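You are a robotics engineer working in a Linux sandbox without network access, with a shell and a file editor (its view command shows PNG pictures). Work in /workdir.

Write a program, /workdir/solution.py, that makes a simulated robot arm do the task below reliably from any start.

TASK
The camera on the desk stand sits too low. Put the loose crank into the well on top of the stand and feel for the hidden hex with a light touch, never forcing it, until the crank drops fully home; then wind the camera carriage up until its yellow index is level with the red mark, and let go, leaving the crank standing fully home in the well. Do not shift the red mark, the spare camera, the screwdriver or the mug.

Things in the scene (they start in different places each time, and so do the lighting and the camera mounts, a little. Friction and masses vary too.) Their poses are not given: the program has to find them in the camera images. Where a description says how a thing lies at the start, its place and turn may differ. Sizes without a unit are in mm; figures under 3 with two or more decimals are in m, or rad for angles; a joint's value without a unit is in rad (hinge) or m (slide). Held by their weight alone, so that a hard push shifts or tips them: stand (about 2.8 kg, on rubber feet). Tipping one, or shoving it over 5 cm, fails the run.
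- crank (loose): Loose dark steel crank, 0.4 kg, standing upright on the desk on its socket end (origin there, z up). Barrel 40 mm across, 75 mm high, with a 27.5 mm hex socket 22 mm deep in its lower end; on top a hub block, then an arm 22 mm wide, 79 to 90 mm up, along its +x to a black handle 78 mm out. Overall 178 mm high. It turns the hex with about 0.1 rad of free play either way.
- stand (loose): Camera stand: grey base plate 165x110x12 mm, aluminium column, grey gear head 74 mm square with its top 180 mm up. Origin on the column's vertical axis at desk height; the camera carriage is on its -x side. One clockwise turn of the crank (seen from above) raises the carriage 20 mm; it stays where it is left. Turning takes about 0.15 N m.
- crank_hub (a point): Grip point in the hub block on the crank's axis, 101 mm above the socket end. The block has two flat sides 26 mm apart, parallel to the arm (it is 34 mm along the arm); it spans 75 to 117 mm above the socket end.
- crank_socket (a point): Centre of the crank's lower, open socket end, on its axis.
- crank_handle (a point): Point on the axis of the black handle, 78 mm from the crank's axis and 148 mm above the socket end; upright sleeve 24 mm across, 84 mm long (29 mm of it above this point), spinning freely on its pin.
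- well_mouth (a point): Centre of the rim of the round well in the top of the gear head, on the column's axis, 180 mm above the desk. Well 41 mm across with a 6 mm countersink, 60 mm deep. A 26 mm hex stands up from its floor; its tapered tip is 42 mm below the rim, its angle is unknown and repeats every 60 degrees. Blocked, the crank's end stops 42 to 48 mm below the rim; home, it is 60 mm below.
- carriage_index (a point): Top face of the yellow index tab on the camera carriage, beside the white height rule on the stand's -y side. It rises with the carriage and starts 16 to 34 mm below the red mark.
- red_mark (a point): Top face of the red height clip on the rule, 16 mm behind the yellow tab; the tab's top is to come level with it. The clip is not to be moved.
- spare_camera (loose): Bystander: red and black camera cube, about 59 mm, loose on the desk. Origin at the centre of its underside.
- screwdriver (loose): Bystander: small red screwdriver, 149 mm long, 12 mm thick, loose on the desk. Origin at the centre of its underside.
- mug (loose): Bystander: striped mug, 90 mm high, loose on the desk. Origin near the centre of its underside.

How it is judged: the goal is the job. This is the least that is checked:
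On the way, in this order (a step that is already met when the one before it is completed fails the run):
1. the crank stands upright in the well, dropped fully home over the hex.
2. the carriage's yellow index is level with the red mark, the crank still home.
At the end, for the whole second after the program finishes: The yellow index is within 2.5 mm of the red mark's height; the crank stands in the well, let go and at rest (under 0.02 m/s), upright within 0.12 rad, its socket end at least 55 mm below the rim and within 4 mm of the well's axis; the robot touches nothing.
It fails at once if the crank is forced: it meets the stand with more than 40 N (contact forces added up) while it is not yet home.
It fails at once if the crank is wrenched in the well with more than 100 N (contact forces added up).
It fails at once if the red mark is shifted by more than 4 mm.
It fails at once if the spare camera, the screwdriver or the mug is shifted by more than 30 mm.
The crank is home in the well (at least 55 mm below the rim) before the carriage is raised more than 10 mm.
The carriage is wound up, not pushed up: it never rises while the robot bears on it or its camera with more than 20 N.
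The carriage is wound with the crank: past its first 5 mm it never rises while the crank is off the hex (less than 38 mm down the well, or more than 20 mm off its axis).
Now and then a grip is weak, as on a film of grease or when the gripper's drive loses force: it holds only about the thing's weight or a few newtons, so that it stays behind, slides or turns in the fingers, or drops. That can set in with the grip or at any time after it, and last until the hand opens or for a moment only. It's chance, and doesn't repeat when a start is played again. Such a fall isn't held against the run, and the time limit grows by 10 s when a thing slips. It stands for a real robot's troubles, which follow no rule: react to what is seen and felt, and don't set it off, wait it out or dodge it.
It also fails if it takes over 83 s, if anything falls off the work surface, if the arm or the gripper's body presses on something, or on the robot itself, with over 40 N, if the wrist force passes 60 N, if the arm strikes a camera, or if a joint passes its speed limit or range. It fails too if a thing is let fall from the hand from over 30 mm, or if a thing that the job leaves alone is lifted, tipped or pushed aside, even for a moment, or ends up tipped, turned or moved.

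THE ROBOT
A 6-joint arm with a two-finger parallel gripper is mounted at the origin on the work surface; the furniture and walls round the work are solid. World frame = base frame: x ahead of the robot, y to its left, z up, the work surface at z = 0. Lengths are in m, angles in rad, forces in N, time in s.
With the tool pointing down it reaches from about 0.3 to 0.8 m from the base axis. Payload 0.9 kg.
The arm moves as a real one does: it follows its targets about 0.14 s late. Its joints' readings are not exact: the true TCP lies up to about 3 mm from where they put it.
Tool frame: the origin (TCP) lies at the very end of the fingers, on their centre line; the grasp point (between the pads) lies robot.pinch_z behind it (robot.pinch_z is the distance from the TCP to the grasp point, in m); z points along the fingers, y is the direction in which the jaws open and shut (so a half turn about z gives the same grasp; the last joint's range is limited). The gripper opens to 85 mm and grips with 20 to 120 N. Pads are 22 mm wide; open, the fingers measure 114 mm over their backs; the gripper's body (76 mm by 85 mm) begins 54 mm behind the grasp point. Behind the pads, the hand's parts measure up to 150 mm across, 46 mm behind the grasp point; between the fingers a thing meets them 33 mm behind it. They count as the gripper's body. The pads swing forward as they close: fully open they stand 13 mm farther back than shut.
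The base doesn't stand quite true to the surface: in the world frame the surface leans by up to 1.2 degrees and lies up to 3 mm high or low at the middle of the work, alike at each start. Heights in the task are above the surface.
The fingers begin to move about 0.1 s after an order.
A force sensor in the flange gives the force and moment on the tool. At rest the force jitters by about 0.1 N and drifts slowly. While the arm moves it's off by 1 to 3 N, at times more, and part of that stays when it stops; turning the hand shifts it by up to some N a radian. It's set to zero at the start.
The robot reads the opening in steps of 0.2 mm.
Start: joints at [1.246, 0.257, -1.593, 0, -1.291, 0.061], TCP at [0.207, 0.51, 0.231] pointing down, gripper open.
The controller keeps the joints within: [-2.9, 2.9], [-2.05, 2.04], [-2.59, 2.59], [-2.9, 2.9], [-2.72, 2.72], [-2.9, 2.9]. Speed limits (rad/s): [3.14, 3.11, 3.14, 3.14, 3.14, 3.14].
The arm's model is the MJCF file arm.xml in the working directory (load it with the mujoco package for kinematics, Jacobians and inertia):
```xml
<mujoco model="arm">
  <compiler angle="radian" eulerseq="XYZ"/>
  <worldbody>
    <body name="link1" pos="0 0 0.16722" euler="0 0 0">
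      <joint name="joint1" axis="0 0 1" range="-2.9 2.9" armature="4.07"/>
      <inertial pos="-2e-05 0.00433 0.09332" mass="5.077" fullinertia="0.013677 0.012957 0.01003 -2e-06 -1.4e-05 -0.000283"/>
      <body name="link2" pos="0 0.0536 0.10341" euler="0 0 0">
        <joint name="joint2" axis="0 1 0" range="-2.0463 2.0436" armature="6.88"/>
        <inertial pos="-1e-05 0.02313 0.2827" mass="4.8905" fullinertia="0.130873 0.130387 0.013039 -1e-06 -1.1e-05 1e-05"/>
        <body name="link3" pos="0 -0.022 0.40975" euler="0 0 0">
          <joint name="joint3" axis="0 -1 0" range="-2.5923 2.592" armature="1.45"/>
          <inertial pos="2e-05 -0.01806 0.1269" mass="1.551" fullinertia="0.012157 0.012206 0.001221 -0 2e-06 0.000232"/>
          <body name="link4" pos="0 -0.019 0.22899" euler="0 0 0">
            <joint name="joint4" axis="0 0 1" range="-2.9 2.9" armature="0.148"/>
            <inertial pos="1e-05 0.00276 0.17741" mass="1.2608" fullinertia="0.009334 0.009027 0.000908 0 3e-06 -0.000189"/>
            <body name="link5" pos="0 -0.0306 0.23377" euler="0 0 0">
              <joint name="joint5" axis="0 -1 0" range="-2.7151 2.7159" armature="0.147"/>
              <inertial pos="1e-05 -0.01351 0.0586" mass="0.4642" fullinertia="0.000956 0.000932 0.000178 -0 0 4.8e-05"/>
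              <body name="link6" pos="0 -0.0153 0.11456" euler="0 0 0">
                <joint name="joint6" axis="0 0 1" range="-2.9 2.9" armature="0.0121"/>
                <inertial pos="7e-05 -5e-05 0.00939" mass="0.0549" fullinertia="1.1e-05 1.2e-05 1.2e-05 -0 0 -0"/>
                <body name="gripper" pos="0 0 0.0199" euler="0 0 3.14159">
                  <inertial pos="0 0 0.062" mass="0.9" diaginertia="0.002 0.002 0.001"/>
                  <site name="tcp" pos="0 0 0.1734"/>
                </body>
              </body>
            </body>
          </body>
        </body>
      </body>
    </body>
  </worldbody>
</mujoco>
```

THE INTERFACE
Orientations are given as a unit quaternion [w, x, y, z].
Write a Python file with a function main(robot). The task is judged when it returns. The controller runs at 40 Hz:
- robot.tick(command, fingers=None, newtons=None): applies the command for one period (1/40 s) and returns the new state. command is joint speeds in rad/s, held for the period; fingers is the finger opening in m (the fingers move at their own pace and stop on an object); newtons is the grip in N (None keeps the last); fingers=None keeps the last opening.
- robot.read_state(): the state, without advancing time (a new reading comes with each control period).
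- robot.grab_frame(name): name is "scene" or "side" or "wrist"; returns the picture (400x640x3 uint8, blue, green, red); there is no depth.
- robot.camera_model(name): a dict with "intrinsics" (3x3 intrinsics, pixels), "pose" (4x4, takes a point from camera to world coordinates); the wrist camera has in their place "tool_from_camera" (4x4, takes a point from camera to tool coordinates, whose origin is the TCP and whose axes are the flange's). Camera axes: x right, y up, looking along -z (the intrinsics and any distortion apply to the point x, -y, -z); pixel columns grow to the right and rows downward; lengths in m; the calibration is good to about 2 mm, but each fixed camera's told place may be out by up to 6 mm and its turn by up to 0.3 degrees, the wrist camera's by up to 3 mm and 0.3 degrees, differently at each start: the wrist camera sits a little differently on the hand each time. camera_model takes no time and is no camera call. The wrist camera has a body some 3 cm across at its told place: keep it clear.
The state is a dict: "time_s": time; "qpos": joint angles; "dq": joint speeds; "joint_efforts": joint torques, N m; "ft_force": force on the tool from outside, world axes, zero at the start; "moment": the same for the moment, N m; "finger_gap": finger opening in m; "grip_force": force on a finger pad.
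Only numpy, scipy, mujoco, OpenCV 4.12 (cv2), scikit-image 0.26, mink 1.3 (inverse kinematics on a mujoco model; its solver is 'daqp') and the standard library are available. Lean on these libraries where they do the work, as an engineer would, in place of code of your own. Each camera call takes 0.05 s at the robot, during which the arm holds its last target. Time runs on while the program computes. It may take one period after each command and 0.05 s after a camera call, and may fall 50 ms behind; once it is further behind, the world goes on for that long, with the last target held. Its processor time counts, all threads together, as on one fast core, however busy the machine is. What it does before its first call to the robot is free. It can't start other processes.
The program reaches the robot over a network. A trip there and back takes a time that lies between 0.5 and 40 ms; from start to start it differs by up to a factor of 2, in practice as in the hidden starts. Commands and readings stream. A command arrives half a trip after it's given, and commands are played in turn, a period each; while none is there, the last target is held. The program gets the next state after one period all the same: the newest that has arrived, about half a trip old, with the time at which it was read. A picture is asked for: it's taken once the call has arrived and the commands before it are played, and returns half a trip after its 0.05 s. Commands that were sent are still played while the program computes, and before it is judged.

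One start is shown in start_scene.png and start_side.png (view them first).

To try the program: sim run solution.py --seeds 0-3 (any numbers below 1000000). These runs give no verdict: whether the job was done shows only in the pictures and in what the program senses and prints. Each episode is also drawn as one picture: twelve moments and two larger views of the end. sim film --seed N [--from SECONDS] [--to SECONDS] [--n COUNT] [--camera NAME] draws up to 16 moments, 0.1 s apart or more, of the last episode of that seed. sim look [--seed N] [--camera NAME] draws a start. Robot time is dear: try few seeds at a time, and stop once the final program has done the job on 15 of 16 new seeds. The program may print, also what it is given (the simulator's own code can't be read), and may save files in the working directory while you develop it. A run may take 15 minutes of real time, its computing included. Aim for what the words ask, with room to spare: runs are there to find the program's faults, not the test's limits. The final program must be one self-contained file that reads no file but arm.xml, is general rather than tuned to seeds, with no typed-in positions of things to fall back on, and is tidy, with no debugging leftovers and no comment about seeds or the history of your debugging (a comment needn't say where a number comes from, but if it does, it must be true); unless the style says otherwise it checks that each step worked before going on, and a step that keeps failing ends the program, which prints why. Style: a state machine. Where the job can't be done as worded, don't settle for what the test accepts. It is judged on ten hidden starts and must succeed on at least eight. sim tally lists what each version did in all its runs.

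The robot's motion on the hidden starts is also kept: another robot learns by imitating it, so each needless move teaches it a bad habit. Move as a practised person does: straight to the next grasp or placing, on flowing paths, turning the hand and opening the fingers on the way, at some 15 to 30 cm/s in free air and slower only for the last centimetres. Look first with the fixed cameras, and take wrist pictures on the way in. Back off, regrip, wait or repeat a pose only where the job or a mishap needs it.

View /workdir/start_scene.png

View /workdir/start_side.png

```bash
cd /workdir; ls -la; cat arm.xml | head -5; sim --help; sim run --help; sim look --help; sim film --help; nproc; python -V
```

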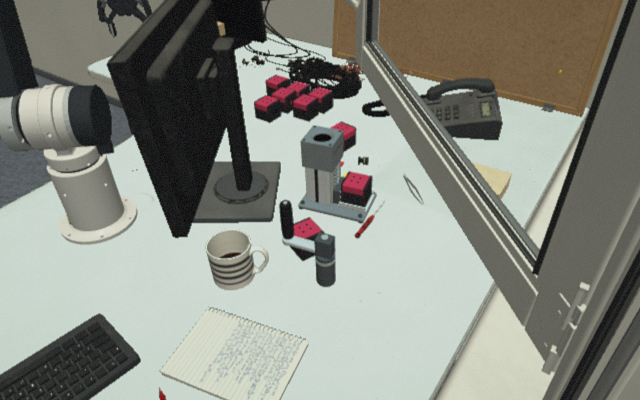

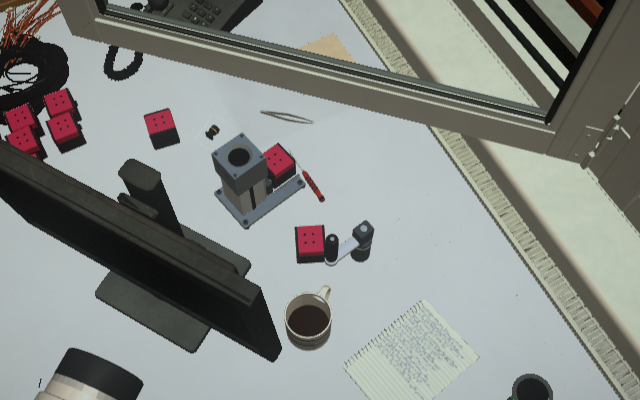

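```text
total 792
drwxr-xr-x  3 agent agent   4096 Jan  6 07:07 .
drwxr-xr-x 23 root  root    4096 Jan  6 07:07 ..
-rw-r--r--  1 agent agent   2078 Jan  1  1970 arm.xml
drwxr-xr-x  2 agent agent   4096 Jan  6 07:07 pics
-rw-r--r--  1 agent agent 443078 Jan  1  1970 start_scene.png
-rw-r--r--  1 agent agent 347002 Jan  1  1970 start_side.png
<mujoco model="arm">
  <compiler angle="radian" eulerseq="XYZ"/>
  <worldbody>
    <body name="link1" pos="0 0 0.16722" euler="0 0 0">
      <joint name="joint1" axis="0 0 1" range="-2.9 2.9" armature="4.07"/>
usage: sim [-h] {run,look,film,tally} ...

positional arguments:
  {run,look,film,tally}

options:
  -h, --help            show this help message and exit
usage: sim run [-h] [--seeds SEEDS] [--film] program

positional arguments:
  program

options:
  -h, --help     show this help message and exit
  --seeds SEEDS
  --film
usage: sim look [-h] [--seed SEED] [--camera CAMERA]

options:
  -h, --help       show this help message and exit
  --seed SEED
  --camera CAMERA
usage: sim film [-h] [--seed SEED] [--from START] [--to STOP] [--n N]
                [--camera CAMERA]

options:
  -h, --help       show this help message and exit
  --seed SEED
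  --from START
  --to STOP
  --n N
  --camera CAMERA
4
Python 3.13.15
```

```bash
cd /workdir; for s in 0 1 2 3; do sim look --seed $s; done; sim look --seed 0 --camera wrist; ls -la pics; sim tally
```

```text
picture: /workdir/pics/look_1.png
picture: /workdir/pics/look_2.png
picture: /workdir/pics/look_3.png
picture: /workdir/pics/look_4.png
picture: /workdir/pics/look_5.png
total 1972
drwxr-xr-x 2 agent agent   4096 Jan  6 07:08 .
drwxr-xr-x 3 agent agent   4096 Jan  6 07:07 ..
-rw-r--r-- 1 agent agent 417745 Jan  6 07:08 look_1.png
-rw-r--r-- 1 agent agent 432056 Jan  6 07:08 look_2.png
-rw-r--r-- 1 agent agent 440959 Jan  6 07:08 look_3.png
-rw-r--r-- 1 agent agent 438929 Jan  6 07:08 look_4.png
-rw-r--r-- 1 agent agent 272501 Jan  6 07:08 look_5.png
no runs yet
```

```bash
cd /workdir; for s in 0 1 2 3; do sim look --seed $s --camera side; done; python -c "
import cv2,numpy as np
I=[cv2.imread(f'pics/look_{i}.png') for i in range(1,10)]
print([i.shape for i in I])
cv2.imwrite('m.png',np.vstack([np.hstack([I[k],I[5+k]]) for k in range(4)]))"
```

View /workdir/m.png

View /workdir/pics/look_5.png

```text
picture: /workdir/pics/look_6.png
picture: /workdir/pics/look_7.png
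picture: /workdir/pics/look_8.png
picture: /workdir/pics/look_9.png
[(400, 640, 3), (400, 640, 3), (400, 640, 3), (400, 640, 3), (400, 640, 3), (400, 640, 3), (400, 640, 3), (400, 640, 3), (400, 640, 3)]
```

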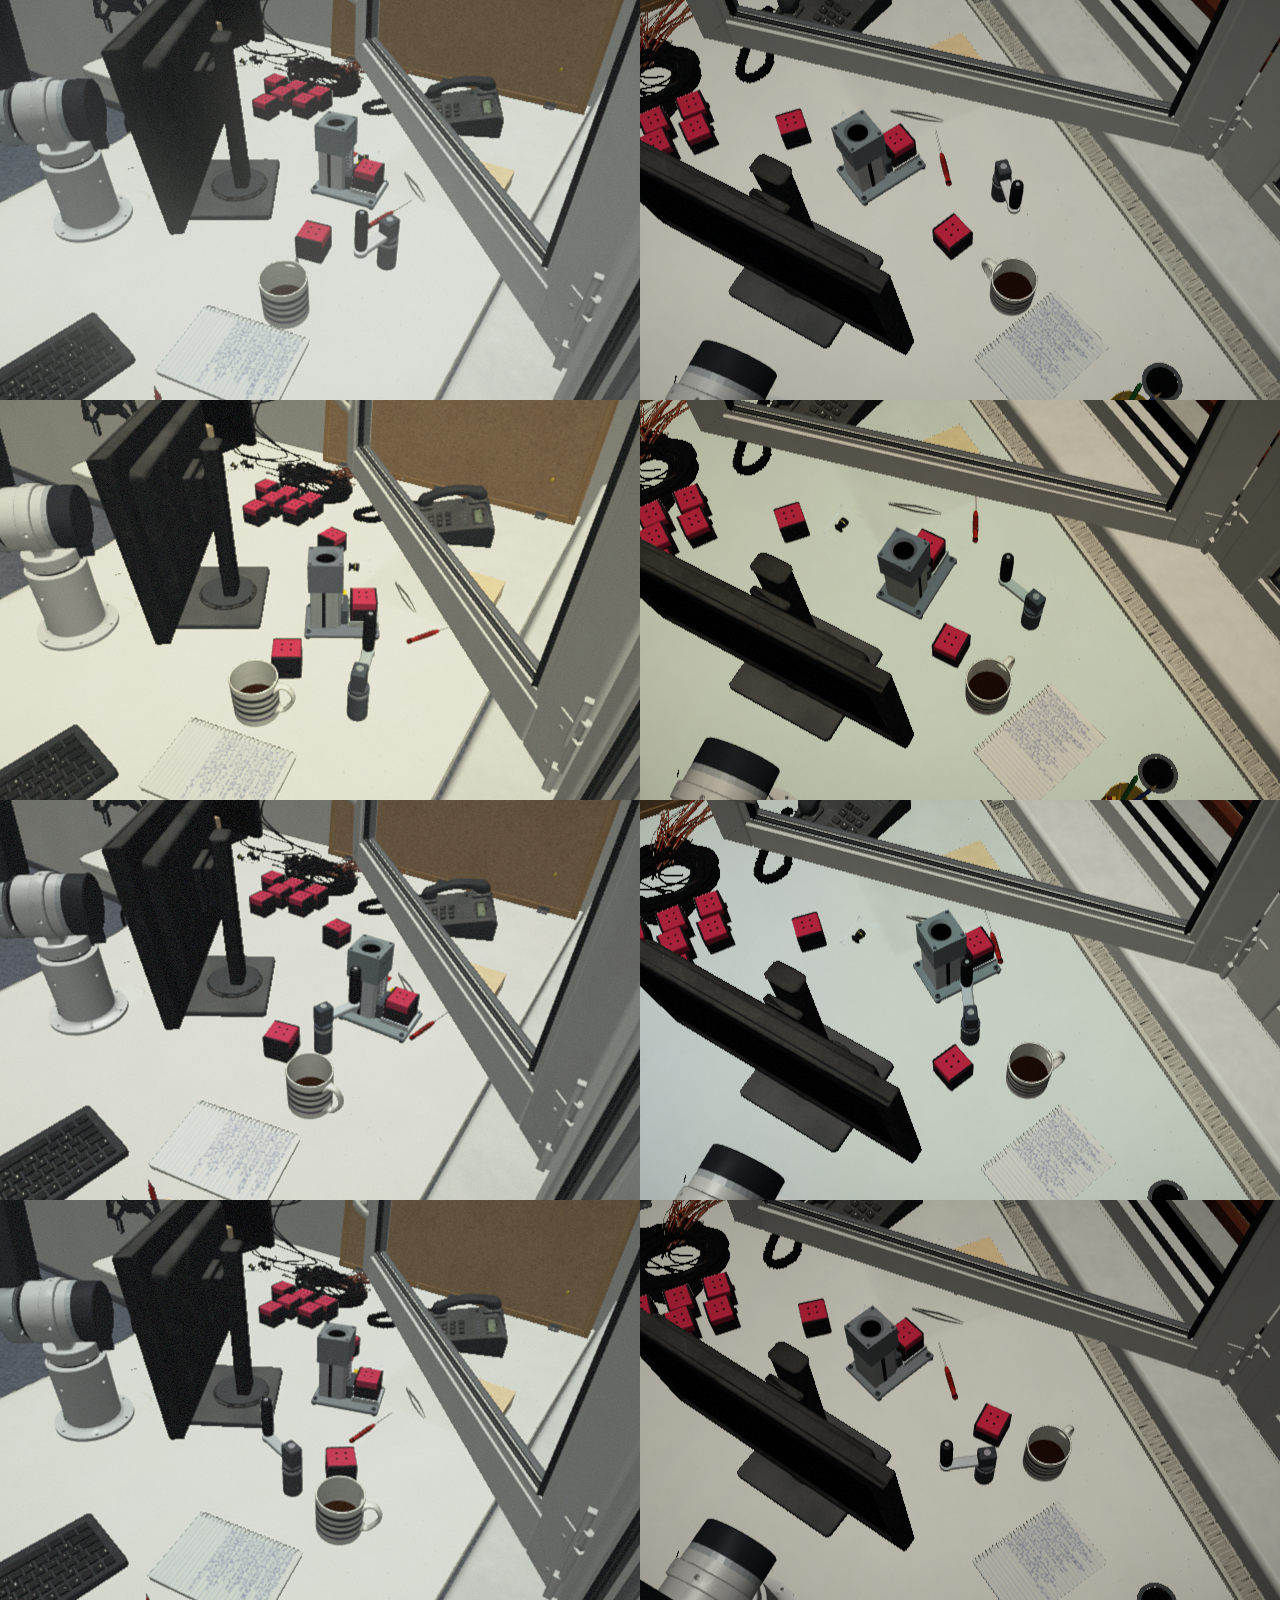

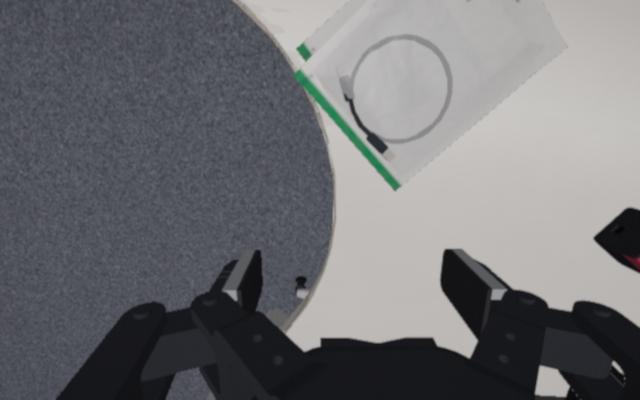

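```bash
cd /workdir; mkdir -p data; cat > probe0.py <<'E'
import numpy as np, pickle, time, os
def main(robot):
    np.set_printoptions(precision=4,suppress=True)
    d={}
    d['s']=robot.read_state()
    for n in ('scene','side','wrist'):
        d[n]=(robot.grab_frame(n),robot.camera_model(n))
    k=len(os.listdir('data'))
    print(k,robot.pinch_z,d['s'],[a for a in dir(robot) if a[0]!='_'])
    for n in ('scene','side','wrist'): print(n,d[n][1])
    pickle.dump(d,open('data/p_%d.pkl'%int(abs(d['scene'][1]['pose'][0][3])*1e6),'wb'))
E
time sim run probe0.py --seeds 0-3; ls data pics
```

```text
seed 0: ran (1.45 s)
  peaks (forces smoothed over 0.04 s; joint_speed as a share of its limit): {'wrist_N': 0.07, 'joint_speed': 0.0}
  printed:
    1 0.0187 {'time_s': 0.0, 'qpos': array([ 1.2456,  0.2577, -1.5939,  0.0001, -1.2911,  0.0606]), 'dq': array([ 0.0013, -0.0008, -0.0024, -0.0011, -0.0016, -0.0001]), 'joint_efforts': array([  0.1725, -20.5654,  16.7411,  -0.5493,  -0.0006,   0.0021]), 'ft_force': array([0., 0., 0.]), 'moment': array([-0.    , -0.0005,  0.0003]), 'grip_force': 0.0, 'finger_gap': 0.085444} ['PlanningError', 'camera_model', 'grab_frame', 'pinch_z', 'read_state', 'tick']
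    scene {'intrinsics': array([[486.4985,   0.    , 323.3493],
           [  0.    , 486.4985, 197.8765],
           [  0.    ,   0.    ,   1.    ]]), 'pose': array([[ 0.8992,  0.2772, -0.3384,  0.1086],
           [-0.4371,  0.5364, -0.722 , -1.0202],
           [-0.0186,  0.7972,  0.6035,  0.7139],
           [ 0.    ,  0.    ,  0.    ,  1.    ]])}
    side {'intrinsics': array([[684.2664,   0.    , 308.529 ],
           [  0.    , 684.2664, 194.1098],
           [  0.    ,   0.    ,   1.    ]]), 'pose': array([[ 0.0377,  0.8735, -0.4854, -0.1972],
           [-0.9992,  0.028 , -0.0273, -0.3566],
           [-0.0103,  0.4861,  0.8739,  1.279 ],
           [ 0.    ,  0.    ,  0.    ,  1.    ]])}
    wrist {'intrinsics': array([[298.1497,   0.    , 318.6181],
           [  0.    , 298.1497, 199.0287],
           [  0.    ,   0.    ,   1.    ]]), 'tool_from_camera': array([[-0.0007,  0.9646,  0.2637,  0.0671],
           [ 1.    ,  0.0007, -0.0001, -0.0132],
           [-0.0003,  0.2637, -0.9646, -0.1424],
           [ 0.    ,  0.    ,  0.    ,  1.    ]])}
seed 1: ran (1.45 s)
  peaks (forces smoothed over 0.04 s; joint_speed as a share of its limit): {'wrist_N': 0.07, 'joint_speed': 0.0}
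  printed:
    3 0.0187 {'time_s': 0.0, 'qpos': array([ 1.2456,  0.2577, -1.594 ,  0.0001, -1.2911,  0.0606]), 'dq': array([-0.0004,  0.0004, -0.0021, -0.0002,  0.0031,  0.0021]), 'joint_efforts': array([  0.1737, -20.5723,  16.7437,  -0.5486,   0.0052,   0.0049]), 'ft_force': array([0., 0., 0.]), 'moment': array([0.0057, 0.0038, 0.0021]), 'grip_force': 0.0, 'finger_gap': 0.085444} ['PlanningError', 'camera_model', 'grab_frame', 'pinch_z', 'read_state', 'tick']
    scene {'intrinsics': array([[486.4985,   0.    , 323.3493],
           [  0.    , 486.4985, 197.8765],
           [  0.    ,   0.    ,   1.    ]]), 'pose': array([[ 0.898 ,  0.2608, -0.3545,  0.1248],
           [-0.44  ,  0.5423, -0.7157, -1.0018],
           [ 0.0056,  0.7987,  0.6017,  0.7167],
           [ 0.    ,  0.    ,  0.    ,  1.    ]])}
    side {'intrinsics': array([[684.2664,   0.    , 308.529 ],
           [  0.    , 684.2664, 194.1098],
           [  0.    ,   0.    ,   1.    ]]), 'pose': array([[ 0.0287,  0.8851, -0.4645, -0.1798],
           [-0.9996,  0.0245, -0.0152, -0.3515],
           [-0.0021,  0.4647,  0.8854,  1.3023],
           [ 0.    ,  0.    ,  0.    ,  1.    ]])}
    wrist {'intrinsics': array([[298.1497,   0.    , 318.6181],
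           [  0.    , 298.1497, 199.0287],
           [  0.    ,   0.    ,   1.    ]]), 'tool_from_camera': array([[-0.0007,  0.9646,  0.2637,  0.0671],
           [ 1.    ,  0.0007, -0.0001, -0.0132],
           [-0.0003,  0.2637, -0.9646, -0.1424],
           [ 0.    ,  0.    ,  0.    ,  1.    ]])}
seed 2: ran (1.45 s)
  peaks (forces smoothed over 0.04 s; joint_speed as a share of its limit): {'wrist_N': 0.07, 'joint_speed': 0.0}
  printed:
    2 0.0187 {'time_s': 0.0, 'qpos': array([ 1.2456,  0.2577, -1.5939,  0.0001, -1.2911,  0.0606]), 'dq': array([-0.0007, -0.0011,  0.0016,  0.0008,  0.0019, -0.0019]), 'joint_efforts': array([  0.1725, -20.5769,  16.7409,  -0.5495,  -0.0002,  -0.0038]), 'ft_force': array([0., 0., 0.]), 'moment': array([-0.0001,  0.0008,  0.0006]), 'grip_force': 0.0, 'finger_gap': 0.085444} ['PlanningError', 'camera_model', 'grab_frame', 'pinch_z', 'read_state', 'tick']
    scene {'intrinsics': array([[486.4985,   0.    , 323.3493],
           [  0.    , 486.4985, 197.8765],
           [  0.    ,   0.    ,   1.    ]]), 'pose': array([[ 0.903 ,  0.2536, -0.3468,  0.1039],
           [-0.4295,  0.555 , -0.7124, -1.0204],
           [ 0.0118,  0.7922,  0.6101,  0.7225],
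           [ 0.    ,  0.    ,  0.    ,  1.    ]])}
    side {'intrinsics': array([[684.2664,   0.    , 308.529 ],
           [  0.    , 684.2664, 194.1098],
           [  0.    ,   0.    ,   1.    ]]), 'pose': array([[ 0.0795,  0.8708, -0.4852, -0.1747],
           [-0.9968,  0.0636, -0.0492, -0.3566],
           [-0.012 ,  0.4875,  0.873 ,  1.2974],
           [ 0.    ,  0.    ,  0.    ,  1.    ]])}
    wrist {'intrinsics': array([[298.1497,   0.    , 318.6181],
           [  0.    , 298.1497, 199.0287],
           [  0.    ,   0.    ,   1.    ]]), 'tool_from_camera': array([[-0.0007,  0.9646,  0.2637,  0.0671],
           [ 1.    ,  0.0007, -0.0001, -0.0132],
           [-0.0003,  0.2637, -0.9646, -0.1424],
           [ 0.    ,  0.    ,  0.    ,  1.    ]])}
seed 3: ran (1.45 s)
  peaks (forces smoothed over 0.04 s; joint_speed as a share of its limit): {'wrist_N': 0.07, 'joint_speed': 0.0}
  printed:
    0 0.0187 {'time_s': 0.0, 'qpos': array([ 1.2456,  0.2577, -1.594 ,  0.0001, -1.2911,  0.0606]), 'dq': array([-0.0011,  0.0012,  0.0003,  0.0013, -0.0001, -0.0013]), 'joint_efforts': array([  0.1681, -20.5847,  16.7397,  -0.5435,   0.0023,  -0.0008]), 'ft_force': array([0., 0., 0.]), 'moment': array([-0.0044,  0.0007,  0.0034]), 'grip_force': 0.0, 'finger_gap': 0.085444} ['PlanningError', 'camera_model', 'grab_frame', 'pinch_z', 'read_state', 'tick']
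    scene {'intrinsics': array([[486.4985,   0.    , 323.3493],
           [  0.    , 486.4985, 197.8765],
           [  0.    ,   0.    ,   1.    ]]), 'pose': array([[ 0.9155,  0.2199, -0.337 ,  0.1134],
           [-0.4013,  0.5602, -0.7246, -1.0088],
           [ 0.0295,  0.7986,  0.6011,  0.7268],
           [ 0.    ,  0.    ,  0.    ,  1.    ]])}
    side {'intrinsics': array([[684.2664,   0.    , 308.529 ],
           [  0.    , 684.2664, 194.1098],
           [  0.    ,   0.    ,   1.    ]]), 'pose': array([[ 0.124 ,  0.8646, -0.487 , -0.1978],
           [-0.9921,  0.1182, -0.0429, -0.3591],
           [ 0.0205,  0.4884,  0.8724,  1.2939],
           [ 0.    ,  0.    ,  0.    ,  1.    ]])}
    wrist {'intrinsics': array([[298.1497,   0.    , 318.6181],
           [  0.    , 298.1497, 199.0287],
           [  0.    ,   0.    ,   1.    ]]), 'tool_from_camera': array([[-0.0007,  0.9646,  0.2637,  0.0671],
           [ 1.    ,  0.0007, -0.0001, -0.0132],
           [-0.0003,  0.2637, -0.9646, -0.1424],
           [ 0.    ,  0.    ,  0.    ,  1.    ]])}
4 run
data:
p_103871.pkl
p_108604.pkl
p_113389.pkl
p_124753.pkl

pics:
look_1.png
look_2.png
look_3.png
look_4.png
look_5.png
look_6.png
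look_7.png
look_8.png
look_9.png

real	0m5.988s
user	0m0.039s
sys	0m0.013s
```

```bash
cd /workdir; mv data/p_108604.pkl data/s0.pkl; mv data/p_124753.pkl data/s1.pkl; mv data/p_103871.pkl data/s2.pkl; mv data/p_113389.pkl data/s3.pkl
python -c "
import cv2,numpy as np,pickle
d=pickle.load(open('data/s0.pkl','rb'))
for n in ('scene','side'):
    im=d[n][0]; im=(255*(im/255.)**0.6).astype(np.uint8)
    im=cv2.resize(im,None,fx=3,fy=3,interpolation=cv2.INTER_CUBIC)
    for x in range(0,640,50): cv2.line(im,(x*3+1,0),(x*3+1,15),(0,0,255)); cv2.putText(im,str(x),(x*3+3,25),0,.5,(0,0,255))
    for y in range(0,400,50): cv2.line(im,(0,y*3+1),(15,y*3+1),(0,0,255)); cv2.putText(im,str(y),(18,y*3+5),0,.5,(0,0,255))
    cv2.imwrite(n+'.png',im)
"
```

View /workdir/scene.png

View /workdir/side.png

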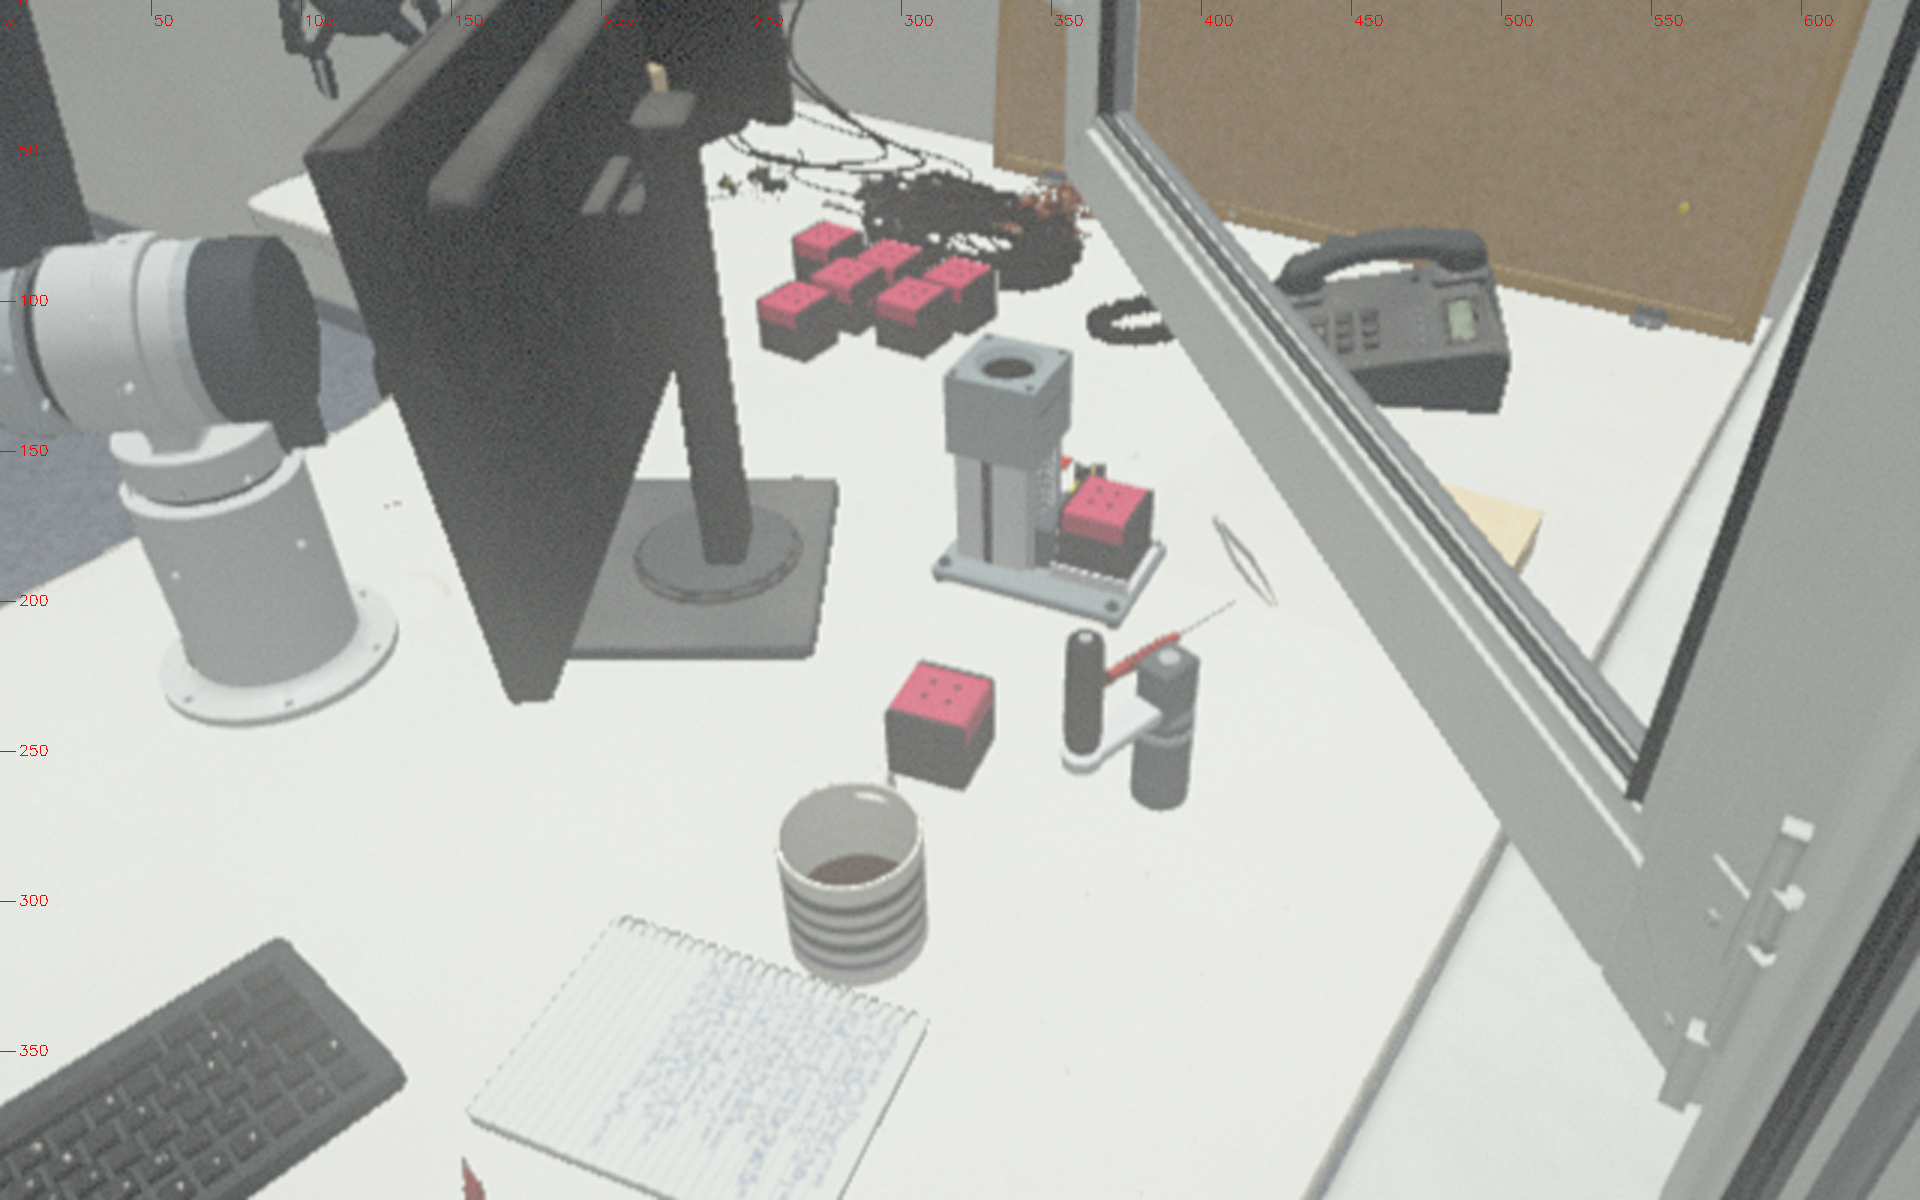

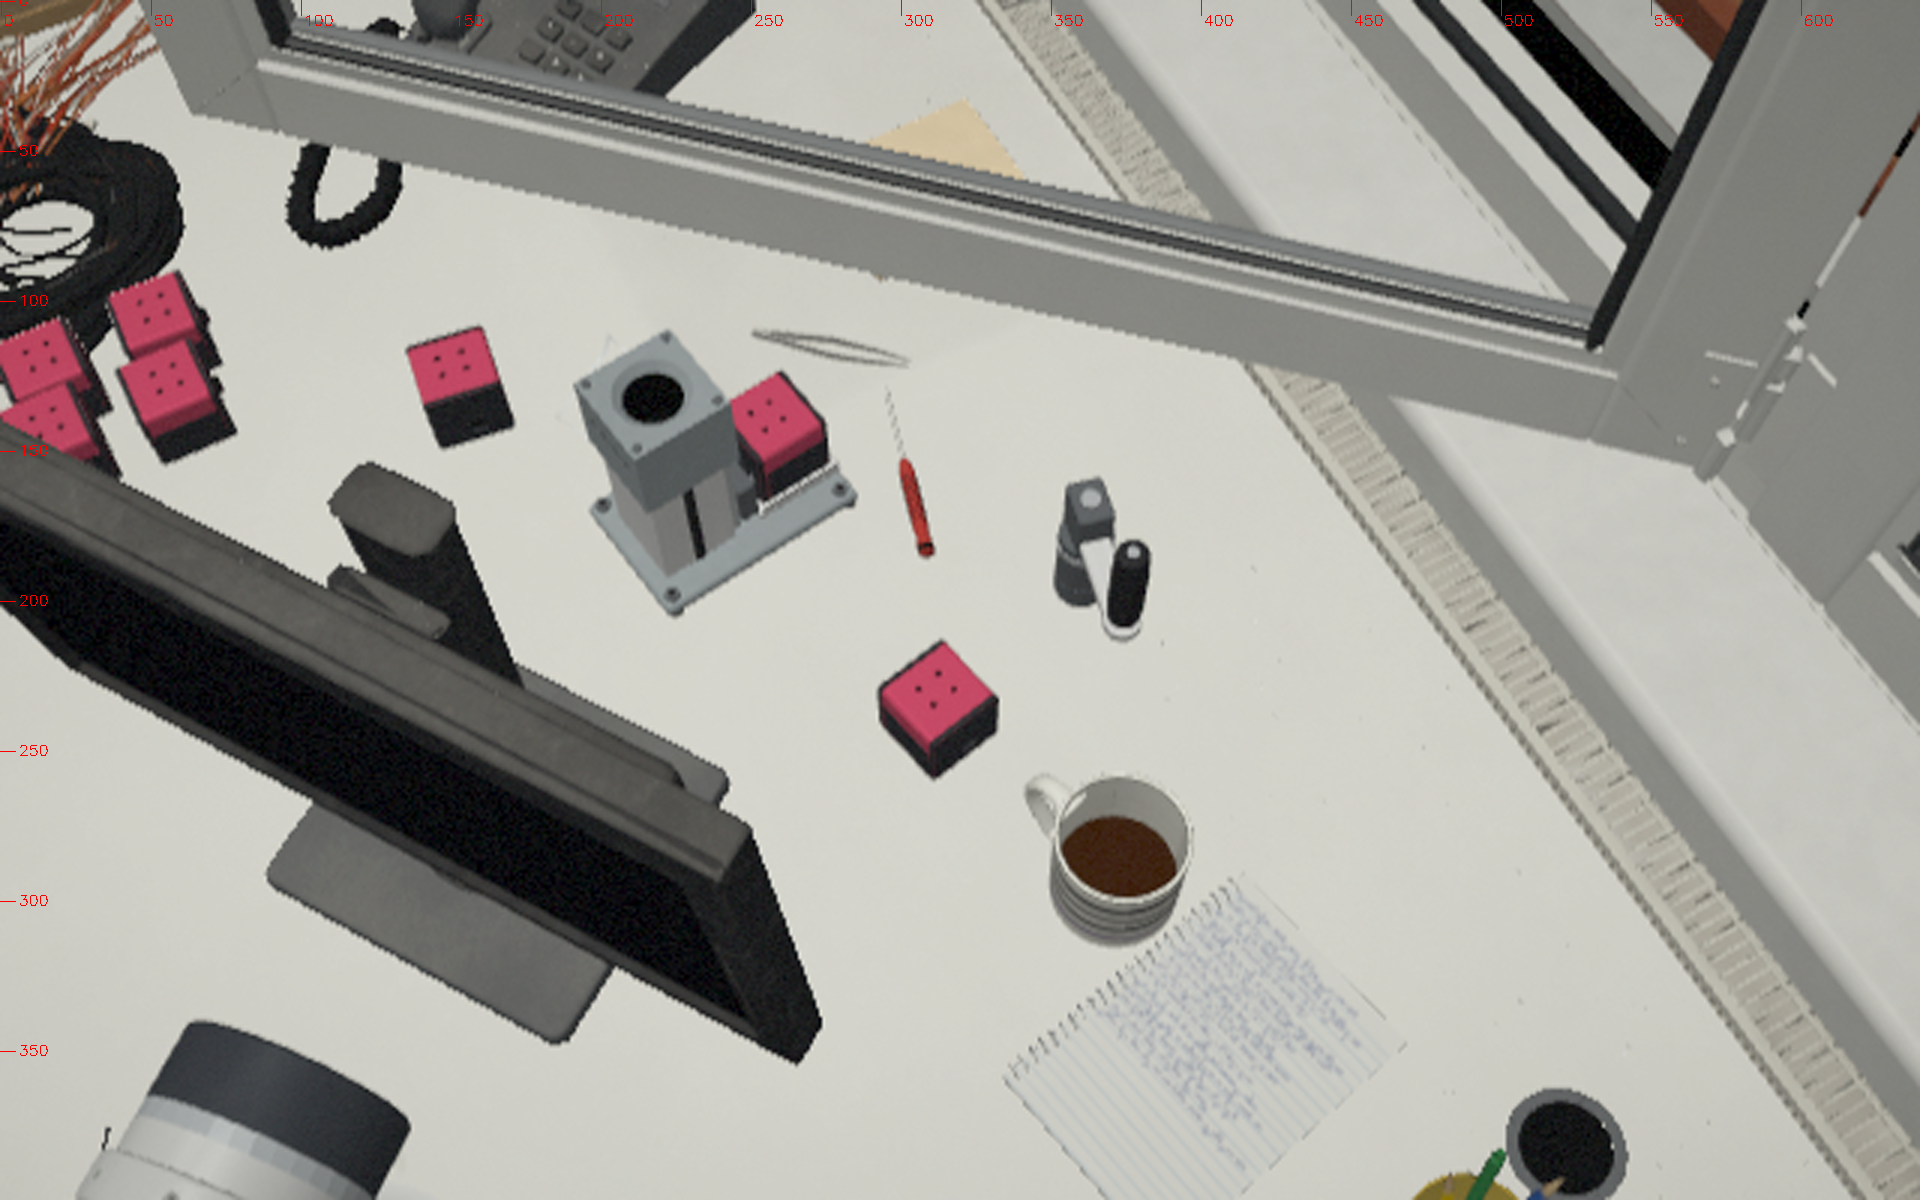

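```bash
cd /workdir; cat > geo.py <<'E'
import numpy as np,pickle,cv2
np.set_printoptions(precision=4,suppress=True,linewidth=160)
def ray(m,uv,T=None):
    K=np.array(m['intrinsics']);T=np.array(m['pose']) if T is None else T
    d=np.array([(uv[0]-K[0,2])/K[0,0],-(uv[1]-K[1,2])/K[1,1],-1]);d=T[:3,:3]@d
    return T[:3,3],d/np.linalg.norm(d)
def tri(rays):
    A=sum(np.eye(3)-np.outer(d,d) for o,d in rays);b=sum((np.eye(3)-np.outer(d,d))@o for o,d in rays)
    p=np.linalg.solve(A,b);return p,[round(float(np.linalg.norm(np.cross(p-o,d))),4) for o,d in rays]
def onz(r,z): o,d=r; return o+d*(z-o[2])/d[2]
def proj(m,p,T=None):
    K=np.array(m['intrinsics']);T=np.array(m['pose']) if T is None else T
    c=(np.asarray(p)-T[:3,3])@T[:3,:3]
    return np.stack([K[0,2]+K[0,0]*c[...,0]/-c[...,2],K[1,2]+K[1,1]*c[...,1]/c[...,2]],-1)
E
python -c "
from geo import *
d=pickle.load(open('data/s0.pkl','rb'));a=d['scene'][1];b=d['side'][1]
f=lambda p:((p[0]-1)/3,(p[1]-1)/3)
for n,p,q in [('mon top front',(305,155),(722,880)),('mon top back',(360,150),(750,828)),('mon bot',(553,698),(822,1025)),('mon bot f',(513,703),(797,1063)),('post top',(662,108),(392,505)),('well',(1008,360),(652,390)),('hub',(1170,657),(1090,497)),('handle',(1085,637),(1133,551)),('sash far bottom',(1067,175),(193,112)),('sash inner near',(1635,800),(1595,347)),('sash hinge',(1668,1100),(1700,475)),('sash far inner',(1103,117),(283,45)),('base plate',(1115,620),(857,495)),('monbase',(815,652),(728,775)),('bump',(450,195),(670,790))]:
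    print(n,*tri([ray(a,f(p)),ray(b,f(q))]))
print(onz(ray(b,f((0,420))),.40),onz(ray(b,f((0,470))),.40))
"
```

```text
mon top front [ 0.1142 -0.2495  0.4603] [0.0028, 0.0028]
mon top back [ 0.1385 -0.2596  0.4613] [0.0034, 0.0034]
mon bot [ 0.1617 -0.2691  0.1046] [0.0039, 0.0039]
mon bot f [ 0.1391 -0.2558  0.0999] [0.003, 0.003]
post top [ 0.3391 -0.0544  0.3876] [0.0037, 0.0037]
well [ 0.5522 -0.1403  0.1864] [0.0048, 0.0048]
hub [ 0.5217 -0.4264  0.1177] [0.0043, 0.0043]
handle [ 0.4454 -0.4492  0.1787] [0.0039, 0.0039]
sash far bottom [0.8017 0.2202 0.1611] [0.0061, 0.0061]
sash inner near [ 0.5626 -0.7302  0.2435] [0.0046, 0.0046]
sash hinge [ 0.525  -0.8153  0.1576] [0.0034, 0.0034]
sash far inner [0.7842 0.1255 0.2505] [0.0068, 0.0068]
base plate [ 0.582  -0.264   0.0129] [0.0039, 0.0039]
monbase [ 0.362  -0.188   0.0074] [0.0046, 0.0046]
bump [ 0.177  -0.2157  0.4145] [0.0053, 0.0053]
[0.372 0.152 0.4  ] [0.3418 0.1442 0.4   ]
```

```bash
cd /workdir; cat > kin.py <<'E'
import numpy as np,mujoco
from scipy.spatial.transform import Rotation as Rot
M=mujoco.MjModel.from_xml_path('arm.xml');D=mujoco.MjData(M)
def fk(q):
    D.qpos[:]=q;mujoco.mj_kinematics(M,D);T=np.eye(4);T[:3,:3]=D.site_xmat[0].reshape(3,3);T[:3,3]=D.site_xpos[0];return T
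def down(yaw,tilt=(0,0,0)):
    c,s=np.cos(yaw),np.sin(yaw);return Rot.from_rotvec(tilt).as_matrix()@np.array([[c,s,0],[s,-c,0],[0,0,-1]])
def ik(p,R,q,n=30):
    q=np.array(q,float);J=np.zeros((6,6))
    for i in range(n):
        T=fk(q);mujoco.mj_comPos(M,D);mujoco.mj_jacSite(M,D,J[:3],J[3:],0)
        e=np.r_[p-T[:3,3],Rot.from_matrix(R@T[:3,:3].T).as_rotvec()]
        if np.abs(e).max()<1e-6:break
        dq=np.linalg.solve(J.T@J+1e-6*np.eye(6),J.T@e);q+=dq*min(1,.3/np.abs(dq).max())
    return q
Q0=np.array([1.246,0.257,-1.593,0,-1.291,0.061])
E
python -c "
from geo import *
from kin import *
print(fk(Q0));print(D.xpos)
for p in [(.52,-.426,.083),(.55,-.14,.2),(.56,.2,.35)]:
  q=ik(np.array(p),down(np.arctan2(p[1],p[0])),Q0,100);print(q);print(D.xpos[2:])
ims=[]
import glob
for k in range(4):
  d=pickle.load(open(f'data/s{k}.pkl','rb'));b=d['side'][1]
  ims.append(np.hstack([d['scene'][0][80:320,260:460],d['side'][0][80:320,180:420]]))
cv2.imwrite('m.png',cv2.resize(np.vstack([np.hstack(ims[:2]),np.hstack(ims[2:])]),None,fx=2.2,fy=2.2,interpolation=cv2.INTER_CUBIC))
for k,w,h in [(0,(217,130),(363,165)),(1,(263,149),(396,194)),(2,(301,130),(329,211)),(3,(232,126),(347,250))]:
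  d=pickle.load(open(f'data/s{k}.pkl','rb'));b=d['side'][1]
  for n,p in (('well',onz(ray(b,w),.18)),('hub',onz(ray(b,h),.117))):
    print(k,n,p,'sash dist',np.cross([.277,1.035,0],p-[.525,-.815,0])[2]/1.071)
"
```

View /workdir/m.png

```text
[[ 0.3763  0.9265  0.0002  0.2068]
 [ 0.9265 -0.3763  0.0006  0.5098]
 [ 0.0006 -0.     -1.      0.2315]
 [ 0.      0.      0.      1.    ]]
[[ 0.      0.      0.    ]
 [ 0.      0.      0.1672]
 [-0.0508  0.0171  0.2706]
 [ 0.0033  0.1088  0.6669]
 [ 0.0915  0.3113  0.6038]
 [ 0.1923  0.5145  0.5394]
 [ 0.2068  0.5097  0.4248]
 [ 0.2068  0.5097  0.4049]]
[-0.6368  0.6702 -1.3497 -0.     -1.1217  0.0496]
[[ 0.0319  0.0431  0.2706]
 [ 0.2234 -0.1259  0.5918]
 [ 0.378  -0.2639  0.4923]
 [ 0.5291 -0.4137  0.3909]
 [ 0.52   -0.426   0.2763]
 [ 0.52   -0.426   0.2564]]
[-0.1905  0.3211 -1.5834 -0.     -1.2371  0.0587]
[[ 0.0102  0.0526  0.2706]
 [ 0.133   0.0065  0.6594]
 [ 0.3418 -0.0531  0.5844]
 [ 0.5529 -0.125   0.5079]
 [ 0.55   -0.14    0.3933]
 [ 0.55   -0.14    0.3734]]
[ 0.3991  0.3253 -1.2477  0.     -1.5686  0.056 ]
[[-0.0208  0.0494  0.2706]
 [ 0.1084  0.08    0.6589]
 [ 0.3268  0.1515  0.6584]
 [ 0.5541  0.2141  0.6579]
 [ 0.56    0.2     0.5433]
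 [ 0.56    0.2     0.5234]]
0 well [ 0.5499 -0.1392  0.18  ] sash dist 0.15074498914599951
0 hub [ 0.5179 -0.426   0.117 ] sash dist 0.1075018670979994
1 well [ 0.5042 -0.2422  0.18  ] sash dist 0.1682514814848355
1 hub [ 0.4469 -0.5023  0.117 ] sash dist 0.15635514434036044
2 well [ 0.5897 -0.2673  0.18  ] sash dist 0.07914292678936292
2 hub [ 0.4466 -0.3328  0.117 ] sash dist 0.20044645615645218
3 well [ 0.5563 -0.1357  0.18  ] sash dist 0.14542399268582376
3 hub [ 0.3491 -0.3882  0.117 ] sash dist 0.28036876605828936
```

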